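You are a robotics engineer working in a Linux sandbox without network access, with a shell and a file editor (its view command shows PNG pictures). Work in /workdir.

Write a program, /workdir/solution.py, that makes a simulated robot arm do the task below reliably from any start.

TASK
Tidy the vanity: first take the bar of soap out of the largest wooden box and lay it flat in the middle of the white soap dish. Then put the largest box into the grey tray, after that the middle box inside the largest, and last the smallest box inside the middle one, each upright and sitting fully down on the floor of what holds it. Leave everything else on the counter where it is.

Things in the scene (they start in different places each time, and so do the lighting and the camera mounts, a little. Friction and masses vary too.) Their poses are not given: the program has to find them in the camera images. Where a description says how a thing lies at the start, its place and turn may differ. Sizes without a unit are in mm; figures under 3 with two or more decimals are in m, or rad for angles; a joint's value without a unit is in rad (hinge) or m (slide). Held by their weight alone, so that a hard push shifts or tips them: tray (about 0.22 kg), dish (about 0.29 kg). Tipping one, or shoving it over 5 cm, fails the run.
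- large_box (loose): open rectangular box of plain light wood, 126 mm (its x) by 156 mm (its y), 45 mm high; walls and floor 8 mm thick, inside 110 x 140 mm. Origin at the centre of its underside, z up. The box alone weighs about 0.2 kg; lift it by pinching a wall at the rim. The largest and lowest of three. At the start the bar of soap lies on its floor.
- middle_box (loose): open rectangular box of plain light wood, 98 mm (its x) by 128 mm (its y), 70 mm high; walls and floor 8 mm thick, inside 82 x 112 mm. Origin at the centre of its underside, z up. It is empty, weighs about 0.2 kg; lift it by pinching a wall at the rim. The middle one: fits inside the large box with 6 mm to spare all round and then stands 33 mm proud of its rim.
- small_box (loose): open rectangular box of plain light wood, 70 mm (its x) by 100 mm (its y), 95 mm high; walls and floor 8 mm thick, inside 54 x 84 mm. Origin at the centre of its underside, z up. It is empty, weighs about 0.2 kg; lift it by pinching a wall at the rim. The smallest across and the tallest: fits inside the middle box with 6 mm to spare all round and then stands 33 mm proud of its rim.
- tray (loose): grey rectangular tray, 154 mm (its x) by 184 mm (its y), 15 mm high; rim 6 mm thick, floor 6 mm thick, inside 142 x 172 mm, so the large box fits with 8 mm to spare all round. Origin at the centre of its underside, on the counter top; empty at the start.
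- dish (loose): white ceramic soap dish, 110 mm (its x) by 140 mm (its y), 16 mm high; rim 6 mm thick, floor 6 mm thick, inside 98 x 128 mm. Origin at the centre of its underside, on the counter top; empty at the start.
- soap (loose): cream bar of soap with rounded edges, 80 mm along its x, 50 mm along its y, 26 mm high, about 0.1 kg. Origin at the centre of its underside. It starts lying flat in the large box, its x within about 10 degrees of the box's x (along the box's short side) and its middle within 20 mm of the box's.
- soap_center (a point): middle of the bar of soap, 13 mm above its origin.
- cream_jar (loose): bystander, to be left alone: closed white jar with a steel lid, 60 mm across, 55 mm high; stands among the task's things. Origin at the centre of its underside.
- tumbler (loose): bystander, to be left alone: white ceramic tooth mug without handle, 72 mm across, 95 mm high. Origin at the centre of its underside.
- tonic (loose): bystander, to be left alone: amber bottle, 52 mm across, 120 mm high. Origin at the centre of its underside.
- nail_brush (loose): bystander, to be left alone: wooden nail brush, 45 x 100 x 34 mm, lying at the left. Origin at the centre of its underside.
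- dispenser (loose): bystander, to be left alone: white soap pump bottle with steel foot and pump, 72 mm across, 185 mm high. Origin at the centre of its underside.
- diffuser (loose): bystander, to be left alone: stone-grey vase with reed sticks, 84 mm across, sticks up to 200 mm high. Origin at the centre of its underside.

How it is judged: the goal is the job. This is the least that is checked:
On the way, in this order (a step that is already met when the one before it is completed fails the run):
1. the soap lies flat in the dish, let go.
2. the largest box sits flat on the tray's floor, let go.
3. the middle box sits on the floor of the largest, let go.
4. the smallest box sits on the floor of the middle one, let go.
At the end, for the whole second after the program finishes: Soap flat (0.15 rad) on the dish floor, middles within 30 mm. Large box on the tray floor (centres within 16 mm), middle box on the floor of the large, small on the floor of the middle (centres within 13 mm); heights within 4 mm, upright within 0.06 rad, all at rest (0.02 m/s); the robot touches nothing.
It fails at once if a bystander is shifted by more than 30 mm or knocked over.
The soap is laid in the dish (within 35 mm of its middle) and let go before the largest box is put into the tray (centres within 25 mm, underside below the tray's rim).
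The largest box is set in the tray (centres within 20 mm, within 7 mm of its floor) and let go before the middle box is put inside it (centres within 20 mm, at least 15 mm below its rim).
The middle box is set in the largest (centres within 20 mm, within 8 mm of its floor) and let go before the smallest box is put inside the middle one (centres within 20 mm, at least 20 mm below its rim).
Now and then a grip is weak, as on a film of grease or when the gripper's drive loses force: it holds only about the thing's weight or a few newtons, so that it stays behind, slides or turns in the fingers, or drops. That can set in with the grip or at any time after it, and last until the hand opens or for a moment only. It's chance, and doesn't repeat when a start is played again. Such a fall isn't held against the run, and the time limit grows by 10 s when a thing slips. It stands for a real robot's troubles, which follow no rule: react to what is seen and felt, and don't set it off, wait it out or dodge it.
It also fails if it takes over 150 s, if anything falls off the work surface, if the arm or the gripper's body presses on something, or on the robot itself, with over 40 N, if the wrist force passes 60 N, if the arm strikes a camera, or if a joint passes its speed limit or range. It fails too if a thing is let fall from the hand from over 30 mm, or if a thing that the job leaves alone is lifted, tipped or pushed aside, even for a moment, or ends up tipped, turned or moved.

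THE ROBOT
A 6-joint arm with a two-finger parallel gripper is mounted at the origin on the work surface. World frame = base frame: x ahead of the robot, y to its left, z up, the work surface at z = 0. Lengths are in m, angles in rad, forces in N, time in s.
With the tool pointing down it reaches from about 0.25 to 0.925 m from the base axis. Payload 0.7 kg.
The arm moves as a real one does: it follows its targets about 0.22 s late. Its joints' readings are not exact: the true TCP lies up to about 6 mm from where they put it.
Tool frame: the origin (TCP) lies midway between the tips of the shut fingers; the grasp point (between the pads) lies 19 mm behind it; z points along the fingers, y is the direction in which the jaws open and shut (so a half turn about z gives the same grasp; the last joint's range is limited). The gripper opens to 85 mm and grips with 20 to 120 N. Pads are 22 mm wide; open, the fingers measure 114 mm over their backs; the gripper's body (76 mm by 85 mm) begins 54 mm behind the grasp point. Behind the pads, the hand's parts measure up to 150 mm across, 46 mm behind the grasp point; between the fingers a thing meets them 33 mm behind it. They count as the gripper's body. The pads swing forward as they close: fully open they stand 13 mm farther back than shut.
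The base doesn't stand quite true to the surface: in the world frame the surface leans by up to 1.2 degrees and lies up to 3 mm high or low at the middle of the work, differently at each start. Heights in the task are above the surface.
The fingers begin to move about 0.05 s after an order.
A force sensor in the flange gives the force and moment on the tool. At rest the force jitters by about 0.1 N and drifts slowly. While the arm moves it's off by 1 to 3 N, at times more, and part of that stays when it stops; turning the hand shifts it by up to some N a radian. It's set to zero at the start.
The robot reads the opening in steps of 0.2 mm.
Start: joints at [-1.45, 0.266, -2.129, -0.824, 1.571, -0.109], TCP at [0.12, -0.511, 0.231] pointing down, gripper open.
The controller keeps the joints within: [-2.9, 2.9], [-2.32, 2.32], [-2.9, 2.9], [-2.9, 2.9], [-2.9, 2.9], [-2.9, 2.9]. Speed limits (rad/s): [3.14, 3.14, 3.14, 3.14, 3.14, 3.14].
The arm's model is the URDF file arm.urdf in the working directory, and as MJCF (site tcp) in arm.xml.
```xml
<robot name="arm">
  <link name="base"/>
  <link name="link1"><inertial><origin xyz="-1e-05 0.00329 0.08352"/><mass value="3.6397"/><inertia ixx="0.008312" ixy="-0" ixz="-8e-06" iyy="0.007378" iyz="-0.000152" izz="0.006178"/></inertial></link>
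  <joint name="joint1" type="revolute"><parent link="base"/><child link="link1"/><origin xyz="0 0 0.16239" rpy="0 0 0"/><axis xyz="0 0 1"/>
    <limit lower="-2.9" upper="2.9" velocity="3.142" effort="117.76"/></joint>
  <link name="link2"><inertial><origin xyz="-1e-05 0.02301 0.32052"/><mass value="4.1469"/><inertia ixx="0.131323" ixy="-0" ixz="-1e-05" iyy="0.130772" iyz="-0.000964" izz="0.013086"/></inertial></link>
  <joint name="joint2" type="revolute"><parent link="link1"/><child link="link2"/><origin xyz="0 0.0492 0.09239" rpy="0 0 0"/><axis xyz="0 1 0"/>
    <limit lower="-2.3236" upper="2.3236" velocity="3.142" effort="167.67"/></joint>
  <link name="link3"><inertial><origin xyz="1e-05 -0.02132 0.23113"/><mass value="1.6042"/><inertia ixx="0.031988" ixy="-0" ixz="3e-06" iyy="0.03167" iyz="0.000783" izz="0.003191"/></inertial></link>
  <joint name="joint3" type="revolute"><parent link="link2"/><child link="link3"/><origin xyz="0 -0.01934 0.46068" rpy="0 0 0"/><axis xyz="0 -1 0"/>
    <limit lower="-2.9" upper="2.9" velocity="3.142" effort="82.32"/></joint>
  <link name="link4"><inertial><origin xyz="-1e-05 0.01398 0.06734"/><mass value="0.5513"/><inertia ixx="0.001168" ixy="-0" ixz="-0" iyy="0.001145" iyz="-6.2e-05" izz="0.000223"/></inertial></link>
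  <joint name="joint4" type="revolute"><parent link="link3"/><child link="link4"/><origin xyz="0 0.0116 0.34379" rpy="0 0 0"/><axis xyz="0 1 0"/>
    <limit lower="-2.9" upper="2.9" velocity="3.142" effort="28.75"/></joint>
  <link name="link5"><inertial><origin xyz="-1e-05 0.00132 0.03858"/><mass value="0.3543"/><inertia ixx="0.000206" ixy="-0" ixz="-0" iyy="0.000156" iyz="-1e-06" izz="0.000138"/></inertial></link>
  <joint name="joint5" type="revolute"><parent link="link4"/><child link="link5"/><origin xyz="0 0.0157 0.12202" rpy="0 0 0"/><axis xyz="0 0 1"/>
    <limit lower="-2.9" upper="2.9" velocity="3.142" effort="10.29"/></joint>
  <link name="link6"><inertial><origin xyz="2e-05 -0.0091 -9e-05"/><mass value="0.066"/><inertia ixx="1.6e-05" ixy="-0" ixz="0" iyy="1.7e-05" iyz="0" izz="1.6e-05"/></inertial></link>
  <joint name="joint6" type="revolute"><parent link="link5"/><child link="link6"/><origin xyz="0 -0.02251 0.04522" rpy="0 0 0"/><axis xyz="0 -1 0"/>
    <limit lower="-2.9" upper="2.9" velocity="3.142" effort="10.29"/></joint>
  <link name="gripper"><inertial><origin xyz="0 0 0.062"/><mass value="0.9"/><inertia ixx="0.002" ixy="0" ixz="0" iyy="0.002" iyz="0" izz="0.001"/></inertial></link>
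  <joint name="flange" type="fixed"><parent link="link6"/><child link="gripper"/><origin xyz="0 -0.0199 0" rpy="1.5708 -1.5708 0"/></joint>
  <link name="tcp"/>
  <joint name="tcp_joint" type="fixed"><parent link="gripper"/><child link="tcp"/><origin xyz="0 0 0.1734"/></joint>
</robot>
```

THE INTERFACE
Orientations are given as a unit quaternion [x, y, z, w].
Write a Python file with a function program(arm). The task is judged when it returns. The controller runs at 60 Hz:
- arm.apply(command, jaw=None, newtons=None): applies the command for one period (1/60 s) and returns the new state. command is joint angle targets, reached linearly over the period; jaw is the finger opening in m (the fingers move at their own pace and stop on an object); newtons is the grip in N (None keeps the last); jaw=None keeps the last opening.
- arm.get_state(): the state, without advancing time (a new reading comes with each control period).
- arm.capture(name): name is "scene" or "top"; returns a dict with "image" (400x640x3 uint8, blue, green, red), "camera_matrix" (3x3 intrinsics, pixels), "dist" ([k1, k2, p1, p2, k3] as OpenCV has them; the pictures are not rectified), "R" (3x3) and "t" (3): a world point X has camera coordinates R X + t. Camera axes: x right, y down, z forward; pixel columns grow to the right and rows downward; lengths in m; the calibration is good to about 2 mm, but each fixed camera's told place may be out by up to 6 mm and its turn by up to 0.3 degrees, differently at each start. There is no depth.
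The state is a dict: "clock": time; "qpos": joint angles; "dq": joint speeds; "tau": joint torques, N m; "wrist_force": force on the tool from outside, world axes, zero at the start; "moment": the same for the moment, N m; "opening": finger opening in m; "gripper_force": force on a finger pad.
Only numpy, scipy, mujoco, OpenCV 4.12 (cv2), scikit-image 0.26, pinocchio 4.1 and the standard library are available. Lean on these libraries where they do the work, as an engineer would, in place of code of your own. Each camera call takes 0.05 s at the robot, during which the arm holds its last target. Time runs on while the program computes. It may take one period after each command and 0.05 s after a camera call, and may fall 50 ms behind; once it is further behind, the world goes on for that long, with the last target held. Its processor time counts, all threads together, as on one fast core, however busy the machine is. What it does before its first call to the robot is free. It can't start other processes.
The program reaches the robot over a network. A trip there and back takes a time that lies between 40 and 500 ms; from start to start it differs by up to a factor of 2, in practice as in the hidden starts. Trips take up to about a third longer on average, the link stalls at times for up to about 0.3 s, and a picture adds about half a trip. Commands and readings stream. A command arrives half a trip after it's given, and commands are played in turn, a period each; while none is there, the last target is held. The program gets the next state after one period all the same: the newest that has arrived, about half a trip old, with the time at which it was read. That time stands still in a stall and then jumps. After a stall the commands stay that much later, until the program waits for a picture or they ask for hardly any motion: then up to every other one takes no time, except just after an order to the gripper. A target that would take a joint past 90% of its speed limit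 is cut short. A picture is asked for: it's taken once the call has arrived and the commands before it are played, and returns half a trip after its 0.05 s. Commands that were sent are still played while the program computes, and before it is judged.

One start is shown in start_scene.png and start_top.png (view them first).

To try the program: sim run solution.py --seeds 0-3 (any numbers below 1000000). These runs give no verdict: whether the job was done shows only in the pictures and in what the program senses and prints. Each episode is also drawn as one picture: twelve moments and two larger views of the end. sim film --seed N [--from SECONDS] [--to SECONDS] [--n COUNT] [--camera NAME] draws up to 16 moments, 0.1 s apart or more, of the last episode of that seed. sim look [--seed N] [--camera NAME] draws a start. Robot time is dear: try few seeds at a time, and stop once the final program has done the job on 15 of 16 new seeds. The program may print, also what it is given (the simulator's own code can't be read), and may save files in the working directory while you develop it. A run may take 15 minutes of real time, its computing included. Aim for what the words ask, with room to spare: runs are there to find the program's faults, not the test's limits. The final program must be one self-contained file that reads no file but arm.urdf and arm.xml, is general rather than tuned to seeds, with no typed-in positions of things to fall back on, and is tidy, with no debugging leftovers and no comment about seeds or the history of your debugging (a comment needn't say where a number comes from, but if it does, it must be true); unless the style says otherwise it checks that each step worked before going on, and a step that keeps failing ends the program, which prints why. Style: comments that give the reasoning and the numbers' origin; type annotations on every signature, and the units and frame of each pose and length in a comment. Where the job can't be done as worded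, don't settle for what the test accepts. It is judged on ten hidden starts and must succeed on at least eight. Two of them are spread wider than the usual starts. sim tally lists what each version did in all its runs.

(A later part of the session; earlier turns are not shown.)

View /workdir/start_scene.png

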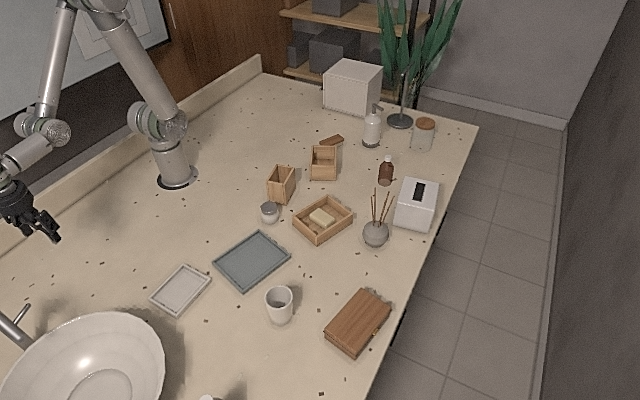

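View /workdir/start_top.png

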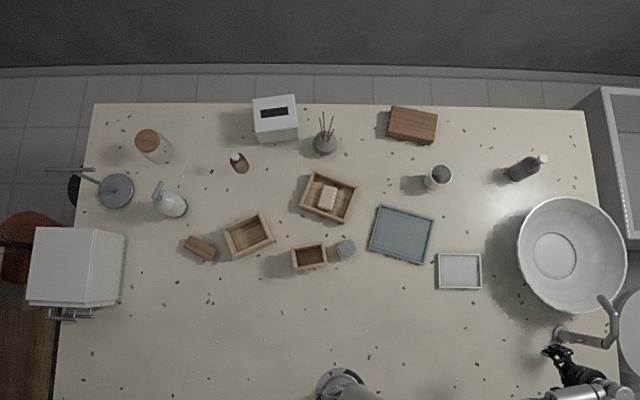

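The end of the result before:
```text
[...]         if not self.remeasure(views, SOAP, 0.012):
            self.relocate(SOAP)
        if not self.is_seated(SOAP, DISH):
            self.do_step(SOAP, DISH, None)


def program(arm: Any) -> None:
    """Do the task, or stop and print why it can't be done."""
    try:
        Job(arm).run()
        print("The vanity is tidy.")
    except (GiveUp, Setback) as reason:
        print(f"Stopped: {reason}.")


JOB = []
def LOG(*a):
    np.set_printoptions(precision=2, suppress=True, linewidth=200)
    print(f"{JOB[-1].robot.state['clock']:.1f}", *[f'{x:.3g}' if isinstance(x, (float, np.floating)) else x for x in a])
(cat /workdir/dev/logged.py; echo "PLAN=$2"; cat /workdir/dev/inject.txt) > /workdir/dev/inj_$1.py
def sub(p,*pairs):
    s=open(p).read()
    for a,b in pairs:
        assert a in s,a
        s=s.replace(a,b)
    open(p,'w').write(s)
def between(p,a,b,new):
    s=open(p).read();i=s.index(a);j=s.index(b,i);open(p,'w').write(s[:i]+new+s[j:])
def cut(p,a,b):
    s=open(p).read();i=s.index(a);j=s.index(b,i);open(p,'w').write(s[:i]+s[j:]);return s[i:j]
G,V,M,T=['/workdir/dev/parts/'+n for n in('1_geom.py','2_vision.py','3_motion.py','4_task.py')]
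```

```bash
cd /workdir; cat dev/h.py; cat > dev/t10.py <<'E'
from h import *
S.LOG=lambda *a:None
class A:
    def __init__(s,D): s.D=D
    def get_state(s): return s.D['s']
    def apply(s,*a,**k): return s.D['s']
    def capture(s,n): return s.D['c'][n]
ims=[]
for i in (108,105,118,3):
    D=pickle.load(open(f'dev/data/s{i}.pkl','rb'));j=Job(A(D));j.survey();V=j.look()
    b,t=V[0].channels
    a=t/np.sqrt(b.clip(.3))
    ims+=[V[0].image.clip(0,255).astype('uint8'),cv2.cvtColor((128+a*1500).clip(0,255).astype('uint8'),8),cv2.cvtColor((b*128).clip(0,255).astype('uint8'),8)]
sheet(ims,3,'/tmp/a.png')
E
PYTHONPATH=dev:. python dev/t10.py
```

View /tmp/a.png

```text
import sys,pickle,time; sys.path.insert(0,'/workdir')
from solution import *
import solution as S
np.set_printoptions(precision=2,suppress=True,linewidth=200)
kin=Kinematics()
def cam(c):
    T=np.eye(4);T[:3,:3]=c['R'].T;T[:3,3]=-c['R'].T@c['t'];return Camera(c['camera_matrix'],T)
def mk(sh,cams=None):
    cs=[sh['c'][n] for n in('top','scene')]
    V=[View(c,cam(c) if cams is None else cams[i]) for i,c in enumerate(cs)]
    q=sh['s']['qpos'];T=kin.forward(q)
    for v in V: v.cover(kin.links(q),[transform(T,p) for p in hand_parts(min(sh['s']['opening'],.085))])
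    return V
def overlay(v,lay,box=None,z=3):
    im=cv2.resize((v.image-5).astype('uint8'),None,fx=z,fy=z,interpolation=cv2.INTER_CUBIC)
    for s,p in lay.items():
        o=expected_outline(v,s,p,lay)
        for a,h,c,n in zip(o.pixels,o.halves,o.channels,o.normals):
            f=lambda x:tuple(np.round(((x+.5)*z-.5)*16).astype(int))
            cv2.line(im,f(a-h*.4),f(a+h*.4),(255,0,0) if c else (0,0,255),1,cv2.LINE_AA,4); cv2.line(im,f(a),f(a+n*.6),(0,200,0),1,cv2.LINE_AA,4)
    if box is not None: im=im[box[1]*z:box[3]*z,box[0]*z:box[2]*z]
    return im
def sheet(ims,n,fn):
    while len(ims)%n: ims.append(ims[0]*0)
    cv2.imwrite(fn,np.vstack([np.hstack(ims[i:i+n]) for i in range(0,len(ims),n)]))
Traceback (most recent call last):
  File "/workdir/dev/t10.py", line 1, in <module>
    from h import *
  File "/workdir/dev/h.py", line 2, in <module>
    from solution import *
  File "/workdir/solution.py", line 26, in <module>
    import cv2
ModuleNotFoundError: No module named 'cv2'
```

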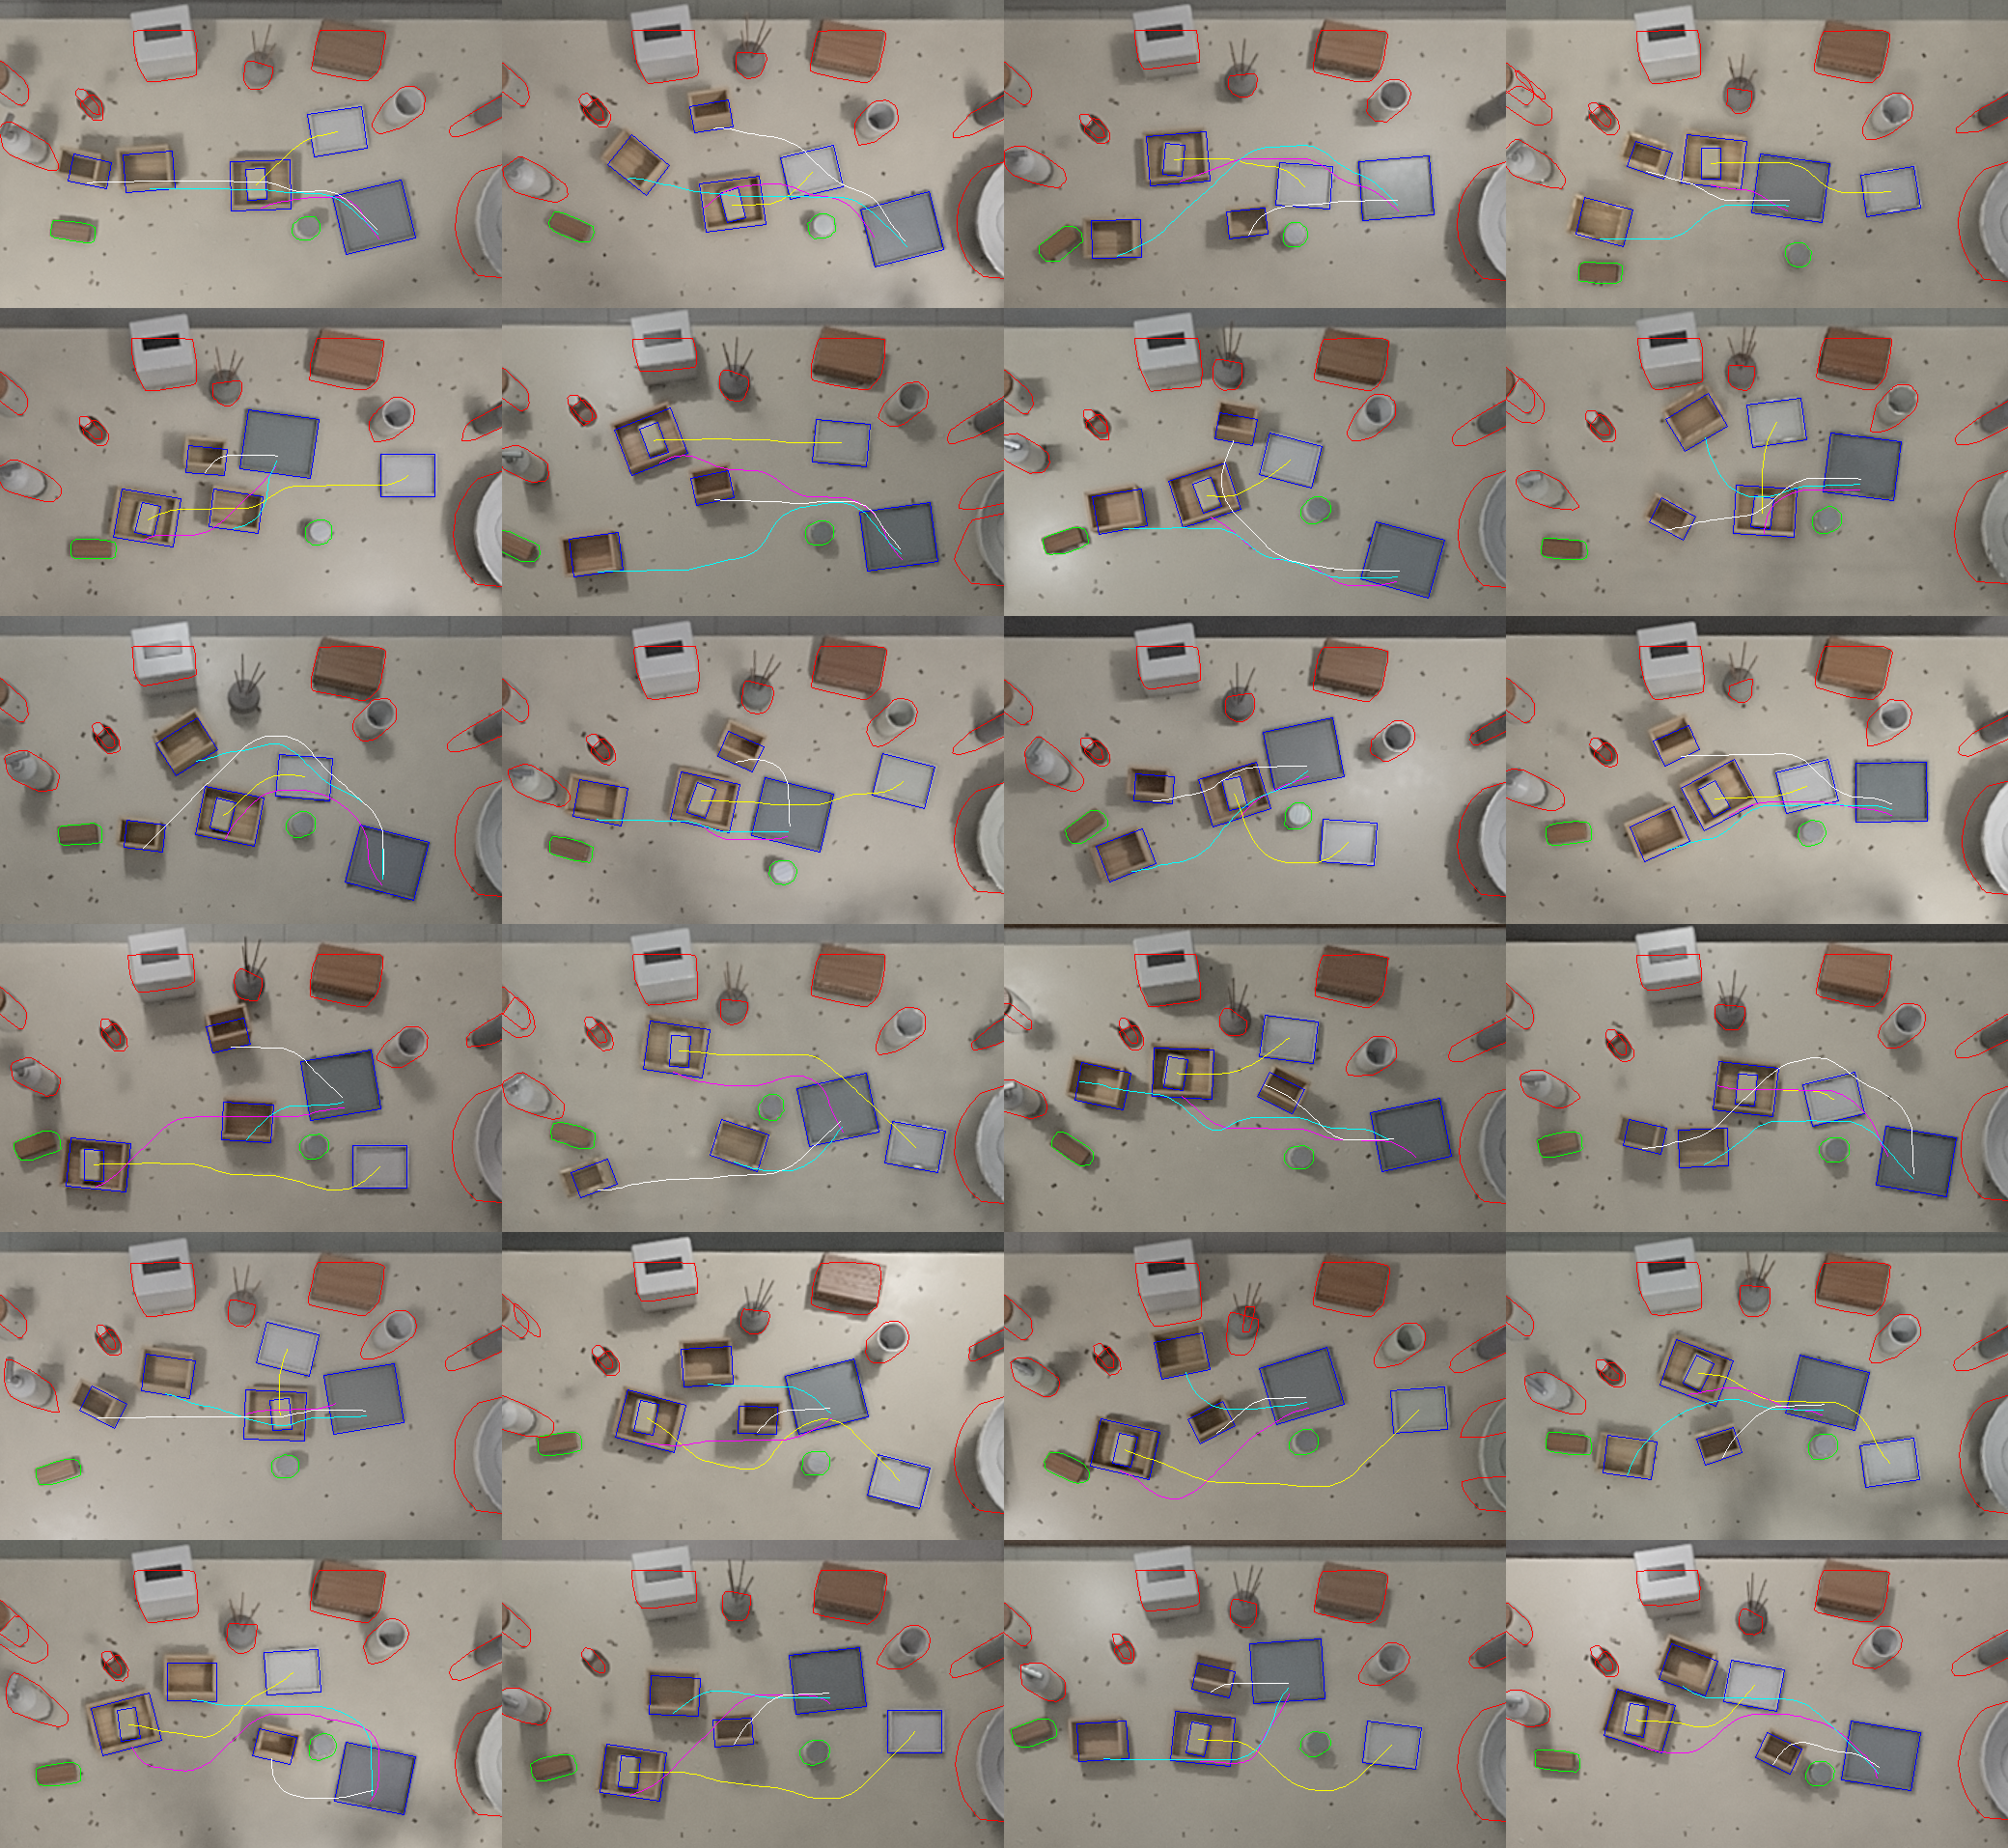

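```bash
cd /workdir; echo $PYTHONPATH; python dev/t10.py
```

View /tmp/a.png

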